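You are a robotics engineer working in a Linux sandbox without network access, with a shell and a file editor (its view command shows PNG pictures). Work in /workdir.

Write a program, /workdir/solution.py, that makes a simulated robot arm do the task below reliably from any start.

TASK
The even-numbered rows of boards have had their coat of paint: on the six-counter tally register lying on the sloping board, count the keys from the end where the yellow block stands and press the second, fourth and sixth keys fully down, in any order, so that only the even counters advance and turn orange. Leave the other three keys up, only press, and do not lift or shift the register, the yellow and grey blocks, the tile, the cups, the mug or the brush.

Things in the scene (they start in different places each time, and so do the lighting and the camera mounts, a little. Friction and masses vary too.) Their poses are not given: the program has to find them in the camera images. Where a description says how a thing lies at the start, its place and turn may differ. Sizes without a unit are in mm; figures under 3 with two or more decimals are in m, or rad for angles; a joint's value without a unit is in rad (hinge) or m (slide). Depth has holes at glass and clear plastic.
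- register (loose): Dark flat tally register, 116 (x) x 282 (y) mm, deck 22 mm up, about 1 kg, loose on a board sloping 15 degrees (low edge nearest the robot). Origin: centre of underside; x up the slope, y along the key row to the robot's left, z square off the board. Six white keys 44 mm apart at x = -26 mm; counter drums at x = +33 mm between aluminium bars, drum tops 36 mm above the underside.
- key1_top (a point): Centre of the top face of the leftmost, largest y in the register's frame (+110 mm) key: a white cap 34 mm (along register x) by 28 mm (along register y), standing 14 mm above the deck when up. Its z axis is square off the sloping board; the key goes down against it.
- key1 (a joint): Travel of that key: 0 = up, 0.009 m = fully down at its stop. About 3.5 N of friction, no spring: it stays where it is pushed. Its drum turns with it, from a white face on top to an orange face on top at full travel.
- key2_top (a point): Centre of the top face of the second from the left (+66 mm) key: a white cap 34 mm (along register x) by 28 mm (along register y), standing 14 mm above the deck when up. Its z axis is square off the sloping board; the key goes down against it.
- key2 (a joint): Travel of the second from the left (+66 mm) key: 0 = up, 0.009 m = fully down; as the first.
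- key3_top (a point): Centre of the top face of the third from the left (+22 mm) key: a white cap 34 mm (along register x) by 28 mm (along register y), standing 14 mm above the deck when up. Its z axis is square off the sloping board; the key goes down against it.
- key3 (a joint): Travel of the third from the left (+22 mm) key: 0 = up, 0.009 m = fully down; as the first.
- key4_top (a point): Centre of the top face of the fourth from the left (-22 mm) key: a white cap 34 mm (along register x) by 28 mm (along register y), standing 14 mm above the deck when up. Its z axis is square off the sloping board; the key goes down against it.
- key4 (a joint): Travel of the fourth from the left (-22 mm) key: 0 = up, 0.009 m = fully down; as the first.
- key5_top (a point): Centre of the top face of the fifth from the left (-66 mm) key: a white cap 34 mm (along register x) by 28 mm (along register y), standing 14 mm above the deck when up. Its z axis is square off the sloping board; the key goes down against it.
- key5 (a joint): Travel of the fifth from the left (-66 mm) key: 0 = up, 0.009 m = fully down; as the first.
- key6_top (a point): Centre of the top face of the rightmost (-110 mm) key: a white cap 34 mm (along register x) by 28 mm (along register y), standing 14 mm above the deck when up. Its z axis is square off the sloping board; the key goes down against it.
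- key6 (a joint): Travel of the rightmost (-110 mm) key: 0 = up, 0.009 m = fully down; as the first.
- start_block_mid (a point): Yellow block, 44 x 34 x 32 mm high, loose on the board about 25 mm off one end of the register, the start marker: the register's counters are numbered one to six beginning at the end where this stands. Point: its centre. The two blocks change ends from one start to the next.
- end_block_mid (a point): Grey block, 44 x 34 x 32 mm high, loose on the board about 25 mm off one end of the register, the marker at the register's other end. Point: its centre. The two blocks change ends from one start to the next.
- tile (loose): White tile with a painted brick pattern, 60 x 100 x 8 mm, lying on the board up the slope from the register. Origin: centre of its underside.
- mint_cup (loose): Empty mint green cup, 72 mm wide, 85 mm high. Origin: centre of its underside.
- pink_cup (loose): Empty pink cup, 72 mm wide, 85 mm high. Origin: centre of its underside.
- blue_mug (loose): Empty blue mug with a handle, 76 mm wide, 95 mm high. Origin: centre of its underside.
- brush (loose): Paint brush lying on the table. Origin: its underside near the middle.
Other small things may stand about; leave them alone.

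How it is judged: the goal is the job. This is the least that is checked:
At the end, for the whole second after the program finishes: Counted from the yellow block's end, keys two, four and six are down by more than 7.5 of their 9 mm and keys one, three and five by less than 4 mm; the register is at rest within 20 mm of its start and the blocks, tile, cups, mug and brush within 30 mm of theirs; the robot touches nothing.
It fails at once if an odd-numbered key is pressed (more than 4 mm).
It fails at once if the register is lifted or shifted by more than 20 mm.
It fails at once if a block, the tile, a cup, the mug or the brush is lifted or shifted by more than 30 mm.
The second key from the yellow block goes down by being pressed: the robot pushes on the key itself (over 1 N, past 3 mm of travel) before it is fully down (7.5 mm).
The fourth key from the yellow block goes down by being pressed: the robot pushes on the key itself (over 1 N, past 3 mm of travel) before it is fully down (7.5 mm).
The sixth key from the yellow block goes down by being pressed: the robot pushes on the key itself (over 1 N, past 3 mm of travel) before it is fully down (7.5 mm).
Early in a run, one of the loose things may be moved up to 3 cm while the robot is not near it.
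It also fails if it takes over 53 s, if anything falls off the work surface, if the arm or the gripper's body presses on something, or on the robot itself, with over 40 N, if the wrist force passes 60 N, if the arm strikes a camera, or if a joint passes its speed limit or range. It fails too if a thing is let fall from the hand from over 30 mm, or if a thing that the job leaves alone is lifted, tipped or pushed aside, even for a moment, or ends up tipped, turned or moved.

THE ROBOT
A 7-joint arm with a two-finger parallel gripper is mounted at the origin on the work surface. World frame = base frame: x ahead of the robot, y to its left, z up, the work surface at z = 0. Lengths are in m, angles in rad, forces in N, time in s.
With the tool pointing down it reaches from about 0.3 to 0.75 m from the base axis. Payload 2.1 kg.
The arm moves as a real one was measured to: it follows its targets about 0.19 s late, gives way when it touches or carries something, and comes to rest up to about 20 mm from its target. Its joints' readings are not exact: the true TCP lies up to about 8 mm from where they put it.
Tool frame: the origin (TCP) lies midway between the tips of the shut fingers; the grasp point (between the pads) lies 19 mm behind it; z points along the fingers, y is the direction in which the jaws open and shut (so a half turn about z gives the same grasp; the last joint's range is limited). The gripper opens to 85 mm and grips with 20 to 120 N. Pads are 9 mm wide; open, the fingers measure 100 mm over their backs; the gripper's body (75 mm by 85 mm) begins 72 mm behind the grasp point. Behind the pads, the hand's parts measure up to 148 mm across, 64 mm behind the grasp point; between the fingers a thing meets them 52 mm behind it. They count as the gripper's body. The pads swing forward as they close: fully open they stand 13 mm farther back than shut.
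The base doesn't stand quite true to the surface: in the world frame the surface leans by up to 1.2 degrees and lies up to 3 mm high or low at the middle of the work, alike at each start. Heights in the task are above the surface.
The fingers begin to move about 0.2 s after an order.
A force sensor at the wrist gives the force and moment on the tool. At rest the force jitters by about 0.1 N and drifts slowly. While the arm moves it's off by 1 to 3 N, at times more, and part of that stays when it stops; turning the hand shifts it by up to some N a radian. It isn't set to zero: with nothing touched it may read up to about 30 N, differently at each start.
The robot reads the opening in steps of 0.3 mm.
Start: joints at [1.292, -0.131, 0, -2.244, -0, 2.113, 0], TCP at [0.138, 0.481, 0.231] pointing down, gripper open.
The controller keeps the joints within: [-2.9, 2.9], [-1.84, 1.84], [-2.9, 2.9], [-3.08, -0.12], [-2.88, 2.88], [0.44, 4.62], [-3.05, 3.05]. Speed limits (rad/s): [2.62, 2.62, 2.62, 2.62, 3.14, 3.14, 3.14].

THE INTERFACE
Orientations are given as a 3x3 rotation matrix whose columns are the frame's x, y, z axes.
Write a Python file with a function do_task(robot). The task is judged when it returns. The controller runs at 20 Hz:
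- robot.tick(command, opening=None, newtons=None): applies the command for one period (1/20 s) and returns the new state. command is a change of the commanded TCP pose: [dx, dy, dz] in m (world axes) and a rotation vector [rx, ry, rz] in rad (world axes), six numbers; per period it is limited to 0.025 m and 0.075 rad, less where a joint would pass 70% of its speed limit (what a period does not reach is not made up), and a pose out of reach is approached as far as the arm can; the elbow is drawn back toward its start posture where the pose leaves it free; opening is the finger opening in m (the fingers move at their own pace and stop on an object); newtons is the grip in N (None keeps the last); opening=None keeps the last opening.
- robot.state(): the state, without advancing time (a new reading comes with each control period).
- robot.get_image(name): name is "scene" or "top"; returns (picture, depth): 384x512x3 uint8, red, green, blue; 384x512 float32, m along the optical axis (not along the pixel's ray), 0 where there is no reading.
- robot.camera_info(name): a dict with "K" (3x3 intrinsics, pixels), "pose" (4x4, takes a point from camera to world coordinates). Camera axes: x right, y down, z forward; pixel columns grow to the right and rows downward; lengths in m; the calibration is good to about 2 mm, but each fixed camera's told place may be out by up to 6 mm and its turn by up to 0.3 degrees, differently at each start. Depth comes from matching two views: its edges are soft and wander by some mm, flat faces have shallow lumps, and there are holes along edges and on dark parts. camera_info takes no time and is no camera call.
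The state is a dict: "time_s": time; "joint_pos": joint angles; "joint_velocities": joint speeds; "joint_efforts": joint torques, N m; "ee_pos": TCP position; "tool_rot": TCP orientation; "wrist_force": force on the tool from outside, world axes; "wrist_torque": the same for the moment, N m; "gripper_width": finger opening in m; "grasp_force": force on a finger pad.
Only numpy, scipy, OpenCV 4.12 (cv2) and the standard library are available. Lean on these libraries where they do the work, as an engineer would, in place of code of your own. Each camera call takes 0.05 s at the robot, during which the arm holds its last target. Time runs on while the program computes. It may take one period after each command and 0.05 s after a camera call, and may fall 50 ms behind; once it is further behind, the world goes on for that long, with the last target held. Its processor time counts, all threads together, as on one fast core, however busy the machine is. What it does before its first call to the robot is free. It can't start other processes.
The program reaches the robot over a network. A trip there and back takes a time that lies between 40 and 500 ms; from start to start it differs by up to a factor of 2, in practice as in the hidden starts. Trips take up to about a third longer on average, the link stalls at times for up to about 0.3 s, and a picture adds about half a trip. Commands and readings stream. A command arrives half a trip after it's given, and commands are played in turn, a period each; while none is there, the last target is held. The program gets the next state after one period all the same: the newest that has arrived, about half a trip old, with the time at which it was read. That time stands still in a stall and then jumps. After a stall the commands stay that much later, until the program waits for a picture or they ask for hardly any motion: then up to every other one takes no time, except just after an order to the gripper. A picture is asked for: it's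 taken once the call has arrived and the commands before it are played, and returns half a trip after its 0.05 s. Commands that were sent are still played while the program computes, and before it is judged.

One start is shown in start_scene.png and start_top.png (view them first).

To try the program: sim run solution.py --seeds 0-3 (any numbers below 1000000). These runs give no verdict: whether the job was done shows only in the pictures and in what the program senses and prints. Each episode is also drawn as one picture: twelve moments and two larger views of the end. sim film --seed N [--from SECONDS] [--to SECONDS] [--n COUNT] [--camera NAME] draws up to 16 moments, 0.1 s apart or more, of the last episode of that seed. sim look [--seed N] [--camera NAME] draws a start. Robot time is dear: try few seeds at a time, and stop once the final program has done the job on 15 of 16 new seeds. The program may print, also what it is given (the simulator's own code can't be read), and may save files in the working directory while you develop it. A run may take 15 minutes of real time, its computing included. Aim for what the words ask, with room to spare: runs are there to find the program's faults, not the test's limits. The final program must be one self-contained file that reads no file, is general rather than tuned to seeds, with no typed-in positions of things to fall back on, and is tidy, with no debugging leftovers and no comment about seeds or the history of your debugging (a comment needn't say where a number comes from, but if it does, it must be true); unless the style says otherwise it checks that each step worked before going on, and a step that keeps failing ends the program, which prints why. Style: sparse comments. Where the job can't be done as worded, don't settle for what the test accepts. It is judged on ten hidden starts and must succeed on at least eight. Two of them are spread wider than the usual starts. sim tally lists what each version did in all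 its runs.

View /workdir/start_scene.png

View /workdir/start_top.png

```bash
cd /workdir; ls -la; sim --help; sim run --help; sim look --help
```

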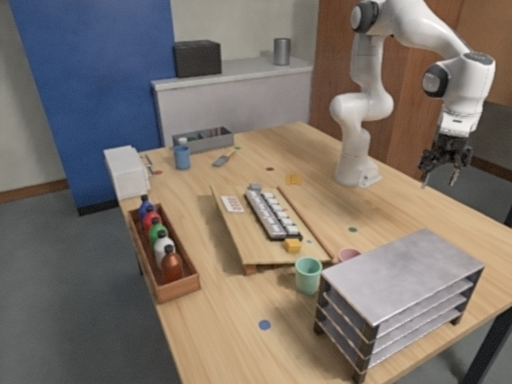

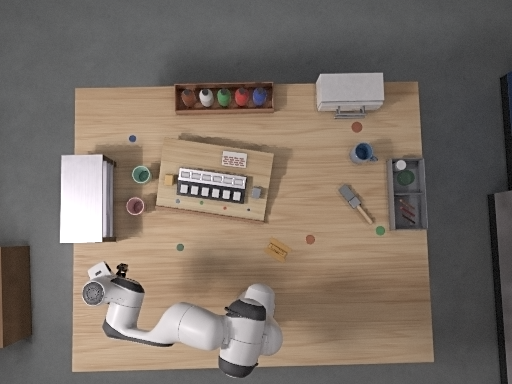

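```text
total 516
drwxr-xr-x  3 agent agent   4096 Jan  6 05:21 .
drwxr-xr-x 23 root  root    4096 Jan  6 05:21 ..
drwxr-xr-x  2 agent agent   4096 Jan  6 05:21 pics
-rw-r--r--  1 agent agent 265546 Jan  1  1970 start_scene.png
-rw-r--r--  1 agent agent 249513 Jan  1  1970 start_top.png
usage: sim [-h] {run,look,film,tally} ...

positional arguments:
  {run,look,film,tally}

options:
  -h, --help            show this help message and exit
usage: sim run [-h] [--seeds SEEDS] [--film] program

positional arguments:
  program

options:
  -h, --help     show this help message and exit
  --seeds SEEDS
  --film
usage: sim look [-h] [--seed SEED] [--camera CAMERA]

options:
  -h, --help       show this help message and exit
  --seed SEED
  --camera CAMERA
```

```bash
cd /workdir; mkdir -p dev; cat > dev/grab.py <<'E'
import numpy as np, pickle, time, os
def do_task(robot):
    d={}
    s=robot.state(); print(s)
    for n in ("top","scene"):
        d[n]=[robot.get_image(n) for i in range(3)]
        d[n+"_info"]=robot.camera_info(n)
        print(d[n+"_info"], robot.state()["time_s"])
    d["s"]=s
    k=len([f for f in os.listdir("/workdir/dev") if f.endswith(".pkl")])
    pickle.dump(d,open(f"/workdir/dev/g{k}.pkl","wb"))
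E
sim run dev/grab.py --seeds 0-3; ls dev pics; for s in 4 5 6 7 8 9; do sim look --seed $s --camera top; done
```

```text
seed 0: ran (2.03 s)
  peaks (forces smoothed over 0.04 s; joint_speed as a share of its limit): {'wrist_N': 0.05, 'joint_speed': 0.0}
  printed:
    {'time_s': 0.0, 'joint_pos': array([ 1.29199810e+00, -1.27812593e-01,  4.46998489e-06, -2.24376307e+00,
           -2.82787951e-07,  2.11263149e+00,  4.44104548e-06]), 'joint_velocities': array([-0.001146  , -0.00059634, -0.00087131, -0.00019303,  0.00064021,
            0.00138502,  0.00021109]), 'joint_efforts': array([ 2.53111753e-01, -2.65312971e+01,  1.61673691e-01,  2.35112812e+01,
            6.92657865e-01,  2.49667162e+00, -6.87111909e-03]), 'ee_pos': array([0.13750899, 0.48038228, 0.22964008]), 'tool_rot': array([[ 2.75198830e-01,  9.61386900e-01, -9.12590286e-04],
           [ 9.61381604e-01, -2.75200343e-01, -3.19105215e-03],
           [-3.31898089e-03,  8.26302945e-07, -9.99994492e-01]]), 'wrist_force': array([  8.78228827,  16.98429397, -28.45537264]), 'wrist_torque': array([ 0.44587745, -0.54688293, -0.19023   ]), 'grasp_force': 0.0, 'gripper_width': 0.085514}
    {'K': array([[483.40820623,   0.        , 249.45252612],
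           [  0.        , 483.40820623, 190.39558578],
           [  0.        ,   0.        ,   1.        ]]), 'pose': array([[-0.00738351, -0.9919996 ,  0.12602488,  0.25372583],
           [-0.99986606,  0.00548301, -0.01542057,  0.03696828],
           [ 0.0146062 , -0.12612186, -0.99190722,  2.0206253 ],
           [ 0.        ,  0.        ,  0.        ,  1.        ]])} 0.35
    {'K': array([[339.76890021,   0.        , 255.18361702],
           [  0.        , 339.76890021, 191.41503086],
           [  0.        ,   0.        ,   1.        ]]), 'pose': array([[-0.88803773,  0.24121633, -0.3914124 ,  0.98253548],
           [ 0.45975446,  0.4587609 , -0.76037114,  0.98777711],
           [-0.00384923, -0.85519186, -0.51829728,  0.72198247],
           [ 0.        ,  0.        ,  0.        ,  1.        ]])} 0.7167
seed 1: ran (2.16 s)
  peaks (forces smoothed over 0.04 s; joint_speed as a share of its limit): {'wrist_N': 0.05, 'joint_speed': 0.0}
  printed:
    {'time_s': 0.0, 'joint_pos': array([ 1.29200091e+00, -1.27810023e-01,  5.58572515e-07, -2.24376587e+00,
            5.09507157e-07,  2.11263891e+00, -1.10266167e-06]), 'joint_velocities': array([-0.00099273, -0.00020709,  0.00112839,  0.00071371,  0.00077178,
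            0.00058943,  0.00051137]), 'joint_efforts': array([ 2.53726545e-01, -2.65267225e+01,  1.63872885e-01,  2.35167268e+01,
            6.96732891e-01,  2.49842860e+00, -6.94274556e-03]), 'ee_pos': array([0.1375095 , 0.48038292, 0.22963817]), 'tool_rot': array([[ 2.75194926e-01,  9.61388017e-01, -9.13159704e-04],
           [ 9.61382728e-01, -2.75196441e-01, -3.18875013e-03],
           [-3.31692446e-03, -3.68111825e-07, -9.99994499e-01]]), 'wrist_force': array([  2.55817852, -16.11694779,  -7.33558784]), 'wrist_torque': array([-0.18767033,  0.04482413, -0.17618391]), 'grasp_force': 0.0, 'gripper_width': 0.085514}
    {'K': array([[483.40820623,   0.        , 249.45252612],
           [  0.        , 483.40820623, 190.39558578],
           [  0.        ,   0.        ,   1.        ]]), 'pose': array([[-0.02005979, -0.99118082,  0.13098929,  0.2360861 ],
           [-0.99975762,  0.01869715, -0.01162441,  0.04784048],
           [ 0.00907276, -0.13119072, -0.99131563,  2.04141888],
           [ 0.        ,  0.        ,  0.        ,  1.        ]])} 0.4
    {'K': array([[339.76890021,   0.        , 255.18361702],
           [  0.        , 339.76890021, 191.41503086],
           [  0.        ,   0.        ,   1.        ]]), 'pose': array([[-0.88153963,  0.24518013, -0.40345334,  0.98557305],
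           [ 0.47206648,  0.44615729, -0.76032685,  0.96581621],
           [-0.00641338, -0.86071504, -0.50904665,  0.68393708],
           [ 0.        ,  0.        ,  0.        ,  1.        ]])} 0.8333
seed 2: ran (2.05 s)
  peaks (forces smoothed over 0.04 s; joint_speed as a share of its limit): {'wrist_N': 0.05, 'joint_speed': 0.0}
  printed:
    {'time_s': 0.0, 'joint_pos': array([ 1.29200468e+00, -1.27809927e-01,  2.36244622e-06, -2.24376334e+00,
           -2.54194618e-06,  2.11264116e+00,  7.66507345e-07]), 'joint_velocities': array([ 5.55512643e-04,  2.11099444e-04,  6.24857604e-04, -9.57151426e-04,
            6.42392058e-04,  5.46203491e-05,  1.87375158e-04]), 'joint_efforts': array([ 2.53029225e-01, -2.65309215e+01,  1.57035732e-01,  2.35112313e+01,
            6.93911135e-01,  2.49698210e+00, -1.18193097e-02]), 'ee_pos': array([0.13750795, 0.48038518, 0.22963947]), 'tool_rot': array([[ 2.75189866e-01,  9.61389469e-01, -9.09118405e-04],
           [ 9.61384193e-01, -2.75191368e-01, -3.18503446e-03],
           [-3.31224013e-03,  2.47714206e-06, -9.99994515e-01]]), 'wrist_force': array([ -0.65569262,  -6.20295657, -24.39975861]), 'wrist_torque': array([ 0.18295274,  0.34911222, -0.09464599]), 'grasp_force': 0.0, 'gripper_width': 0.085514}
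    {'K': array([[483.40820623,   0.        , 249.45252612],
           [  0.        , 483.40820623, 190.39558578],
           [  0.        ,   0.        ,   1.        ]]), 'pose': array([[ 0.01440157, -0.99138301,  0.13020108,  0.24748211],
           [-0.9994297 , -0.01824982, -0.02841152,  0.06487059],
           [ 0.03054285, -0.12971766, -0.99108045,  2.04655788],
           [ 0.        ,  0.        ,  0.        ,  1.        ]])} 0.3417
    {'K': array([[339.76890021,   0.        , 255.18361702],
           [  0.        , 339.76890021, 191.41503086],
           [  0.        ,   0.        ,   1.        ]]), 'pose': array([[-0.88177707,  0.26603053, -0.38948294,  1.00193461],
           [ 0.47032376,  0.43366436, -0.76859013,  0.99373052],
           [-0.03556357, -0.86090823, -0.50751577,  0.70778868],
           [ 0.        ,  0.        ,  0.        ,  1.        ]])} 0.725
seed 3: ran (1.99 s)
  peaks (forces smoothed over 0.04 s; joint_speed as a share of its limit): {'wrist_N': 0.05, 'joint_speed': 0.0}
  printed:
    {'time_s': 0.0, 'joint_pos': array([ 1.29200196e+00, -1.27810431e-01, -4.38877886e-07, -2.24376365e+00,
            4.28434447e-06,  2.11263743e+00,  1.65091109e-06]), 'joint_velocities': array([ 8.40176686e-06,  4.17960931e-04, -2.10111575e-04, -7.13113106e-04,
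            1.34592412e-04, -8.43906564e-04,  5.06905756e-05]), 'joint_efforts': array([ 2.57673671e-01, -2.65289680e+01,  1.59424098e-01,  2.35070535e+01,
            6.93792202e-01,  2.49963733e+00, -5.98799976e-03]), 'ee_pos': array([0.13750885, 0.48038368, 0.22963926]), 'tool_rot': array([[ 2.75199383e-01,  9.61386738e-01, -9.16076615e-04],
           [ 9.61381457e-01, -2.75200907e-01, -3.18672696e-03],
           [-3.31578215e-03, -3.71377788e-06, -9.99994503e-01]]), 'wrist_force': array([ 7.99397761, -0.06565231,  0.68108537]), 'wrist_torque': array([ 0.00229   , -0.10819398, -0.06113683]), 'grasp_force': 0.0, 'gripper_width': 0.085514}
    {'K': array([[483.40820623,   0.        , 249.45252612],
           [  0.        , 483.40820623, 190.39558578],
           [  0.        ,   0.        ,   1.        ]]), 'pose': array([[ 0.02327915, -0.9935358 ,  0.11110665,  0.26050498],
           [-0.99965301, -0.0245035 , -0.00966664,  0.0480877 ],
           [ 0.01232665, -0.11084307, -0.99376147,  2.04779187],
           [ 0.        ,  0.        ,  0.        ,  1.        ]])} 0.3167
    {'K': array([[339.76890021,   0.        , 255.18361702],
           [  0.        , 339.76890021, 191.41503086],
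           [  0.        ,   0.        ,   1.        ]]), 'pose': array([[-0.88398292,  0.25369532, -0.39269948,  1.00114961],
           [ 0.46711347,  0.44428325, -0.76447197,  0.97830959],
           [-0.01947316, -0.85921538, -0.51124331,  0.70927954],
           [ 0.        ,  0.        ,  0.        ,  1.        ]])} 0.675
4 run
dev:
g0.pkl
g1.pkl
g2.pkl
g3.pkl
grab.py

pics:
picture: /workdir/pics/look_1.png
picture: /workdir/pics/look_2.png
picture: /workdir/pics/look_3.png
picture: /workdir/pics/look_4.png
picture: /workdir/pics/look_5.png
picture: /workdir/pics/look_6.png
```

```bash
cd /workdir; cat > dev/v.py <<'E'
import cv2, numpy as np, pickle
ims=[cv2.imread(f"pics/look_{i}.png") for i in range(1,7)]
print(ims[0].shape)
cv2.imwrite("dev/a.png",np.vstack([np.hstack(ims[:3]),np.hstack(ims[3:])]))
rows=[]
for k in range(4):
    d=pickle.load(open(f"dev/g{k}.pkl","rb"))
    row=[]
    for n in ("top","scene"):
        im,D=d[n][0]; K=d[n+"_info"]["K"]; T=d[n+"_info"]["pose"]
        v,u=np.mgrid[:384,:512]
        P=np.stack([(u-K[0,2])/K[0,0]*D,(v-K[1,2])/K[1,1]*D,D],-1)@T[:3,:3].T+T[:3,3]
        z=cv2.applyColorMap(np.clip(P[...,2]/0.16*255,0,255).astype(np.uint8),cv2.COLORMAP_TURBO); z[D==0]=0
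        sl=(slice(120,250),slice(130,330)) if n=="top" else (slice(160,290),slice(180,380))
        row+= [cv2.resize(x[sl],None,fx=2.4,fy=2.4,interpolation=cv2.INTER_CUBIC) for x in (im[...,::-1],z)]
    rows.append(np.hstack(row))
cv2.imwrite("dev/b.png",np.vstack(rows))
E
python3 dev/v.py
```

View /workdir/dev/a.png

View /workdir/dev/b.png

```text
(384, 512, 3)
```

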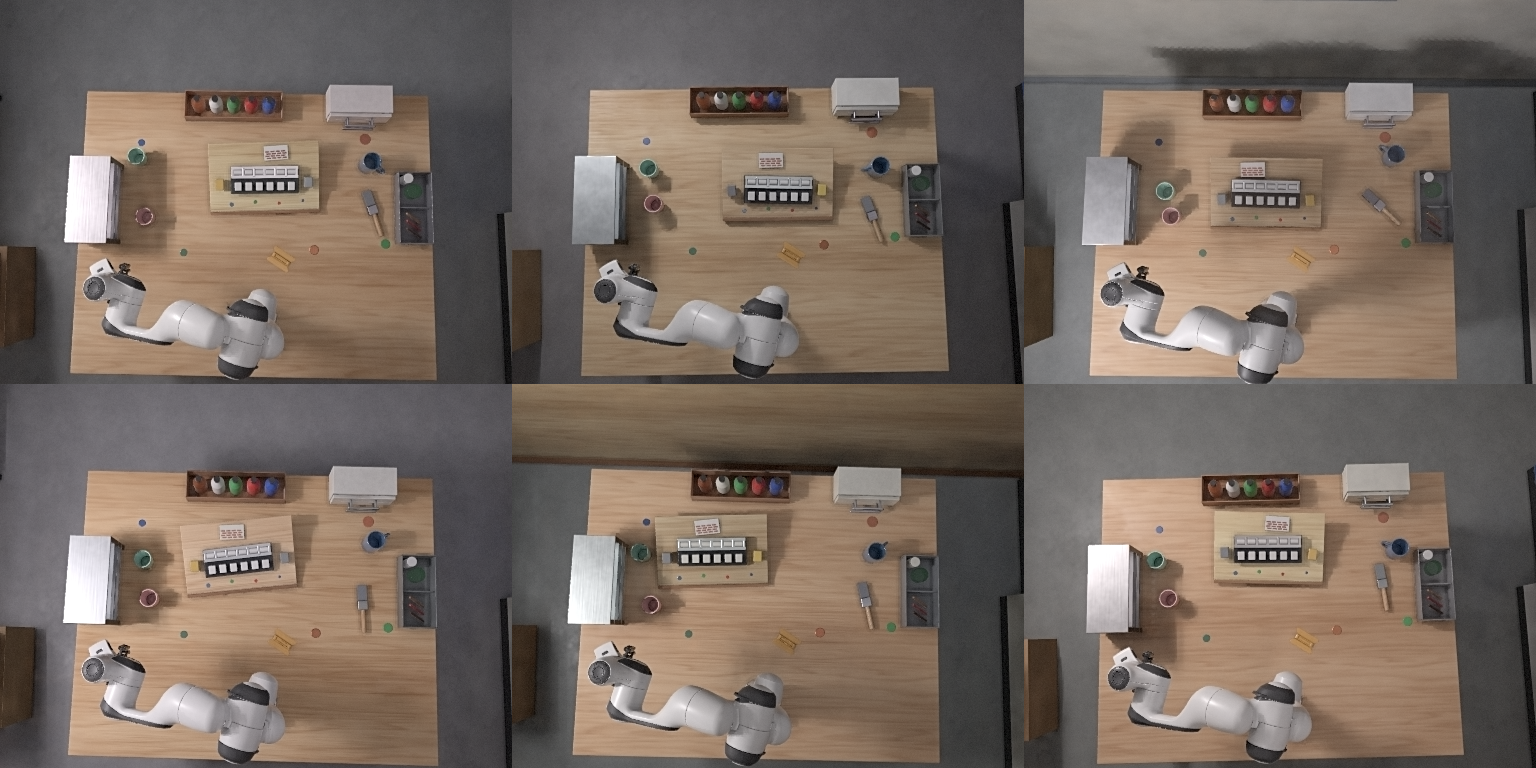

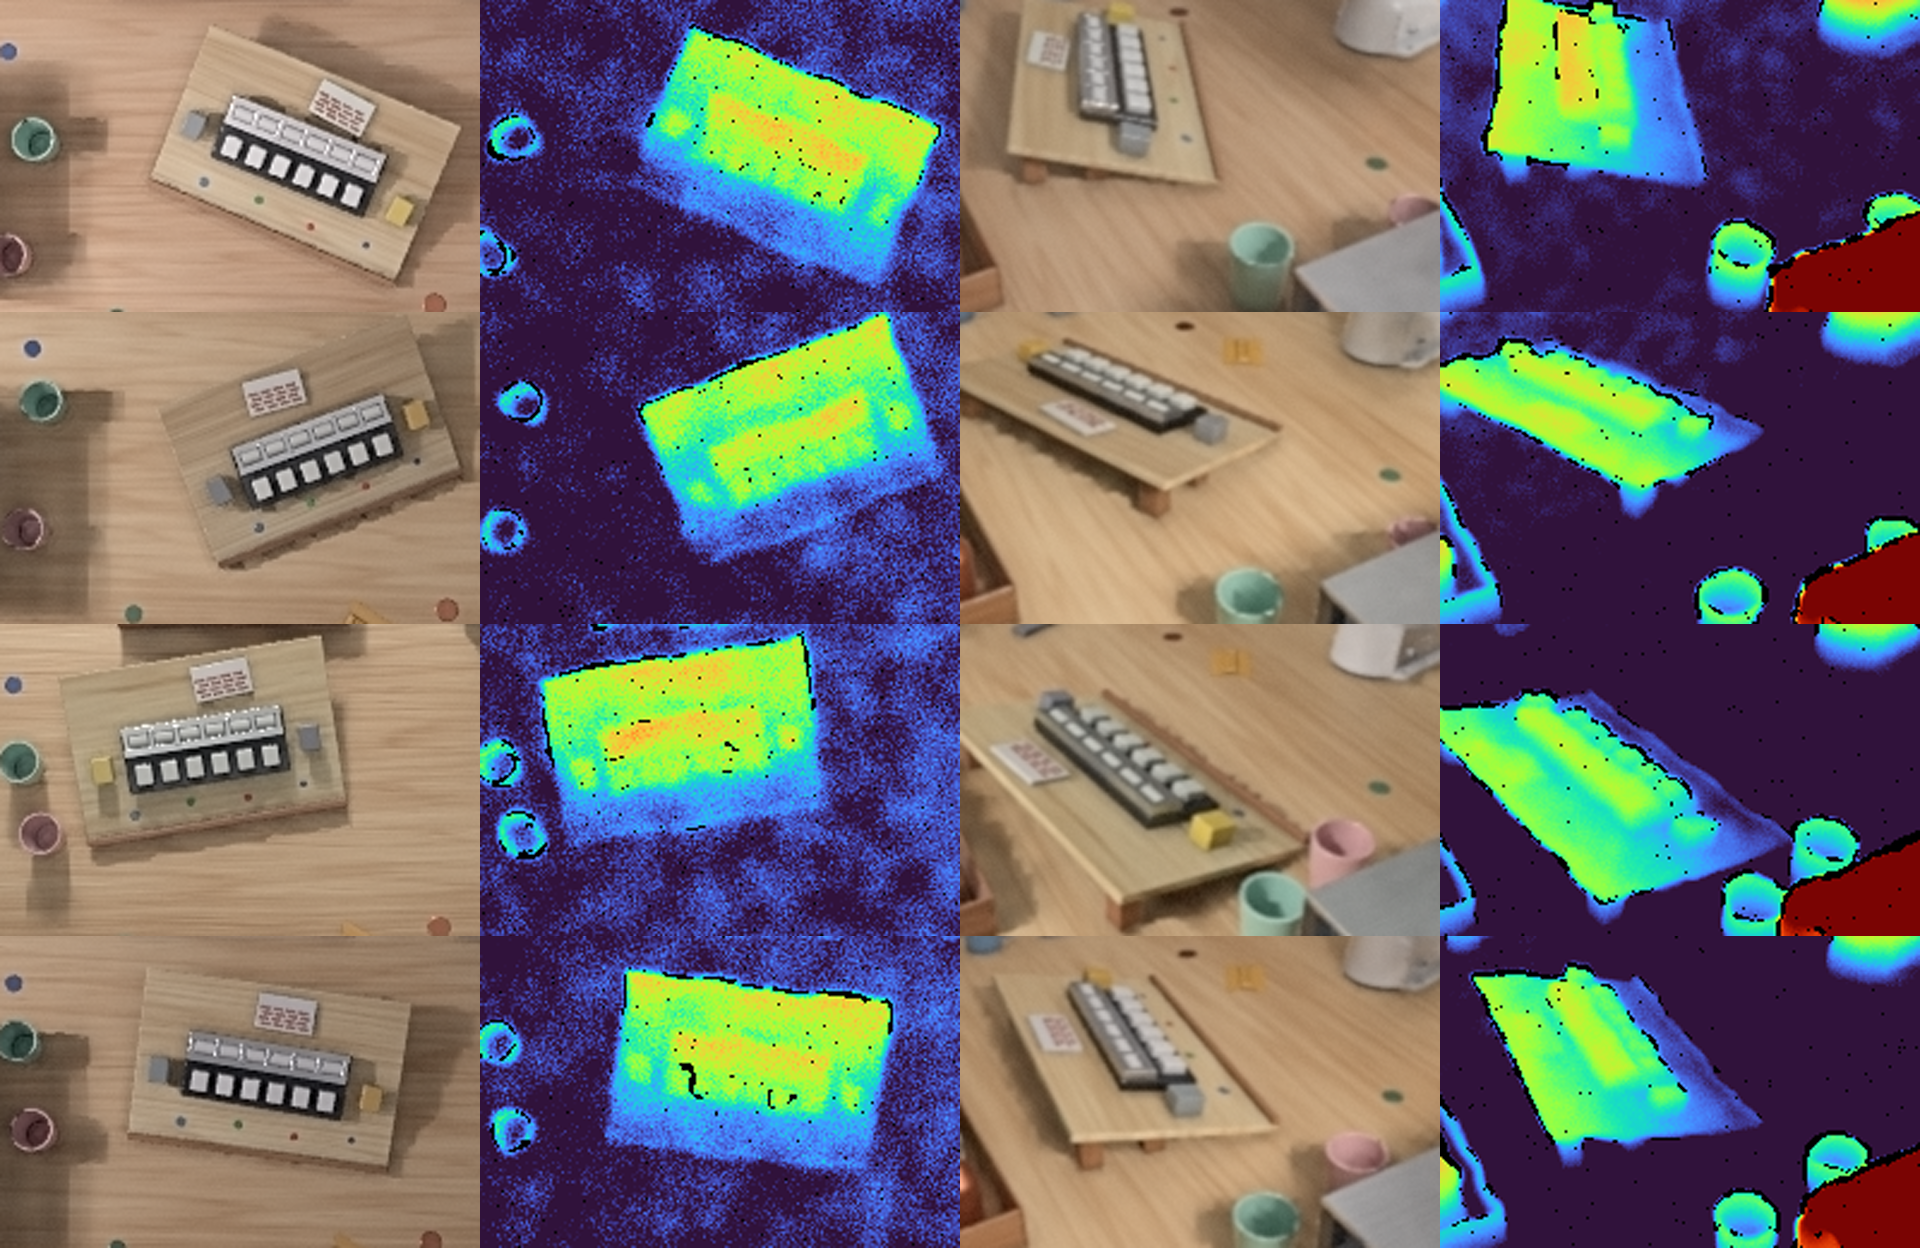

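```bash
cd /workdir; cat > dev/per.py <<'E'
import cv2
import numpy as np
from scipy.optimize import least_squares, minimize
from scipy.spatial.transform import Rotation
from scipy.special import erf

SLOPE = np.radians(15)
KEY_Y = 0.110 - 0.044 * np.arange(6)
KEY_SIZE = (0.034, 0.028)
KEY_HEIGHT = 0.036
DRUM_X = 0.059


class Failure(Exception):
    pass


class View:
    """One picture with its depth and calibration."""

    def __init__(self, picture, depth, info):
        self.rgb = picture.astype(np.float32)
        self.grey = self.rgb.mean(axis=2)
        self.K, self.rot, self.pos = info["K"], info["pose"][:3, :3], info["pose"][:3, 3]
        v, u = np.nonzero(depth > 0)
        self.cloud = self.pos + self.rays(u, v) * depth[v, u][:, None]
        self.colours = self.rgb[v, u]

    def rays(self, u, v):
        return np.stack([u, v, np.ones_like(u)], -1) @ (self.rot @ np.linalg.inv(self.K)).T

    def project(self, points):
        p = (points - self.pos) @ self.rot @ self.K.T
        return p[..., :2] / p[..., 2:]

    def sample(self, image, points):
        uv = self.project(points).astype(np.float32)
        return cv2.remap(image, uv[..., 0], uv[..., 1], cv2.INTER_LINEAR)


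def grid(xs, ys):
    x, y = np.meshgrid(xs, ys, indexing="ij")
    return np.stack([x, y, np.zeros_like(x)], -1)


def key_pattern(x, y, blur):
    def band(t, width):
        return (erf((t + width / 2) / blur) - erf((t - width / 2) / blur)) / 2
    return band(x, KEY_SIZE[0]) * sum(band(y - k, KEY_SIZE[1]) for k in KEY_Y)


def search_keys(view):
    step, height = 0.004, 0.1
    floor = grid(np.arange(0.2, 0.95, step), np.arange(-0.6, 0.6, step)) + [0, 0, height]
    plan = view.sample(view.grey, floor)
    cells = grid(np.arange(-7, 8) * step, np.arange(-35, 36) * step)
    template = key_pattern(cells[..., 0], cells[..., 1], step).astype(np.float32)
    size = plan.shape[::-1]
    best = (-1,)
    for deg in range(-51, 52, 3):
        turn = cv2.getRotationMatrix2D((size[0] / 2, size[1] / 2), deg, 1)
        turned = cv2.warpAffine(plan, turn, size, flags=cv2.INTER_LINEAR | cv2.WARP_INVERSE_MAP)
        _, score, _, at = cv2.minMaxLoc(cv2.matchTemplate(turned, template, cv2.TM_CCOEFF_NORMED))
        if score > best[0]:
            col, row = turn @ [at[0] + 35, at[1] + 7, 1]
            best = (score, floor[0, 0] + [row * step, col * step, 0], np.radians(deg))
    return best


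def fit_board(view, centre, yaw):
    rot = Rotation.from_euler("ZY", [yaw, -SLOPE]).as_matrix()
    p = (view.cloud - centre) @ rot
    x, y = p[:, 0], np.abs(p[:, 1])
    bare = (x > -0.085) & (x < 0.14) & (y < 0.19) & ((x < -0.045) | (x > 0.105) | ((y > 0.155) & (x > 0.06)))
    p = p[bare & (np.abs(p[:, 2]) < 0.12)]
    fit = least_squares(lambda c: p[:, :2] @ c[:2] + c[2] - p[:, 2], [0, 0, np.median(p[:, 2])], loss="soft_l1", f_scale=0.004).x
    normal = rot @ [-fit[0], -fit[1], 1]
    return centre + fit[2] * rot[:, 2], normal / np.linalg.norm(normal)


def find_register(view):
    score, centre, yaw = search_keys(view)
    ray = centre - view.pos
    for _ in range(2):
        point, normal = fit_board(view, centre, yaw)
        centre = view.pos + ray * ((point - view.pos) @ normal + KEY_HEIGHT) / (ray @ normal)
    x = np.cross([-np.sin(yaw), np.cos(yaw), 0], normal)
    x /= np.linalg.norm(x)
    rot = np.column_stack([x, np.cross(normal, x), normal])
    cells = grid(np.arange(-0.024, 0.0241, 0.003), np.arange(-0.132, 0.1321, 0.003))
    seen = view.sample(view.grey, centre + cells @ rot.T).ravel()
    x, y = cells[..., 0].ravel(), cells[..., 1].ravel()

    def misfit(q):
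        return q[3] + q[4] * key_pattern(x - q[0] + q[2] * y, y - q[1] - q[2] * x, 0.004) - seen
    fit = least_squares(misfit, [0, 0, 0, seen.min(), np.ptp(seen)], x_scale=[1e-3, 1e-3, 1e-2, 10, 10])
    q = fit.x
    match = 1 - fit.fun.var() / seen.var()
    return centre + rot @ [q[0], q[1], 0], rot @ Rotation.from_rotvec([0, 0, q[2]]).as_matrix(), score, match, q
E
cat > dev/t1.py <<'E'
import sys,pickle,time; sys.path.insert(0,"dev")
from per import *
np.set_printoptions(precision=4,suppress=True)
rows=[]
for k in range(4):
    d=pickle.load(open(f"dev/g{k}.pkl","rb"))
    for i in range(2):
        t=time.process_time()
        v=View(*d["top"][i],d["top_info"])
        c,R,s,m,q=find_register(v)
        print(k,c,R[:,2],np.degrees(np.arccos(R[2,2])).round(1),np.degrees(np.arctan2(-R[0,1],R[1,1])).round(1),np.degrees(np.arcsin(R[2,1])).round(1),round(s,2),round(m,2),q,time.process_time()-t)
    row=[]
    for n in("top","scene"):
        v=View(*d[n][0],d[n+"_info"])
        g=grid(np.arange(.16,-.1,-.0006),np.arange(.26,-.26,-.0006))
        im=v.sample(v.rgb,c+g@R.T)
        im[(key_pattern(g[...,0],g[...,1],.001)-.5).__abs__()<.3]=(255,0,0)
        row.append(im[...,::-1])
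        p=v.cloud; p=p[(p[:,0]>.2)&(p[:,0]<.8)&(abs(p[:,1])<.5)&(abs(p[:,2])<.025)]
        print(n,least_squares(lambda c:(p[:,:2]-[.55,0])@c[:2]+c[2]-p[:,2],[0,0,0],loss="cauchy",f_scale=.003).x)
    rows.append(np.hstack(row))
cv2.imwrite("dev/a.png",np.vstack(rows))
E
python3 dev/t1.py
```

View /workdir/dev/a.png

```text
0 [0.4982 0.0008 0.0826] [-0.246  0.134  0.96 ] 16.3 -22.6 -1.7 0.91 0.96 [ -0.0015   0.0005   0.0321  45.8847 179.5911] 0.4568620790000001
0 [0.4982 0.0008 0.0832] [-0.2357  0.1294  0.9632] 15.6 -22.6 -1.7 0.91 0.96 [ -0.0015   0.0005   0.0318  45.8802 179.4411] 0.463311797
top [ 0.0058 -0.0109  0.0036]
scene [ 0.0034 -0.0117  0.0033]
1 [ 0.5094 -0.0297  0.073 ] [-0.2649 -0.0841  0.9606] 16.1 21.3 -1.1 0.95 0.95 [  0.0004  -0.0016   0.0103  38.8959 152.2922] 0.46393883
1 [ 0.5092 -0.0296  0.0747] [-0.2436 -0.0786  0.9667] 14.8 21.3 -0.9 0.95 0.95 [  0.0005  -0.0016   0.0095  38.2442 152.8022] 0.42987876300000005
top [ 0.0036 -0.0194  0.0028]
scene [ 0.0081 -0.0165 -0.0006]
2 [0.5483 0.1612 0.0828] [-0.285  -0.0149  0.9584] 16.6 7.5 -1.3 0.9 0.94 [ -0.001   -0.001   -0.0183  40.3332 146.0164] 0.44730975999999956
2 [0.5481 0.1611 0.0838] [-0.2726 -0.0215  0.9619] 15.9 7.6 -0.9 0.9 0.94 [ -0.001   -0.001   -0.0198  40.1029 146.011 ] 0.4005102660000004
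top [ 0.0039 -0.0089  0.008 ]
scene [ 0.0069 -0.0113 -0.0105]
3 [0.5304 0.0522 0.0836] [-0.2681  0.0466  0.9623] 15.8 -8.3 -0.4 0.95 0.97 [  0.0005   0.0001   0.0138  23.1173 160.7007] 0.4011589390000001
3 [0.5303 0.0522 0.0843] [-0.2547  0.0436  0.966 ] 15.0 -8.3 -0.4 0.95 0.97 [  0.0005   0.0001   0.013   23.0637 160.4112] 0.3984767800000002
top [ 0.0138 -0.0128  0.0058]
scene [ 0.0061 -0.0091 -0.0079]
[ WARN:0@2.594] global loadsave.cpp:1063 imwrite_ Unsupported depth image for selected encoder is fallbacked to CV_8U.
```

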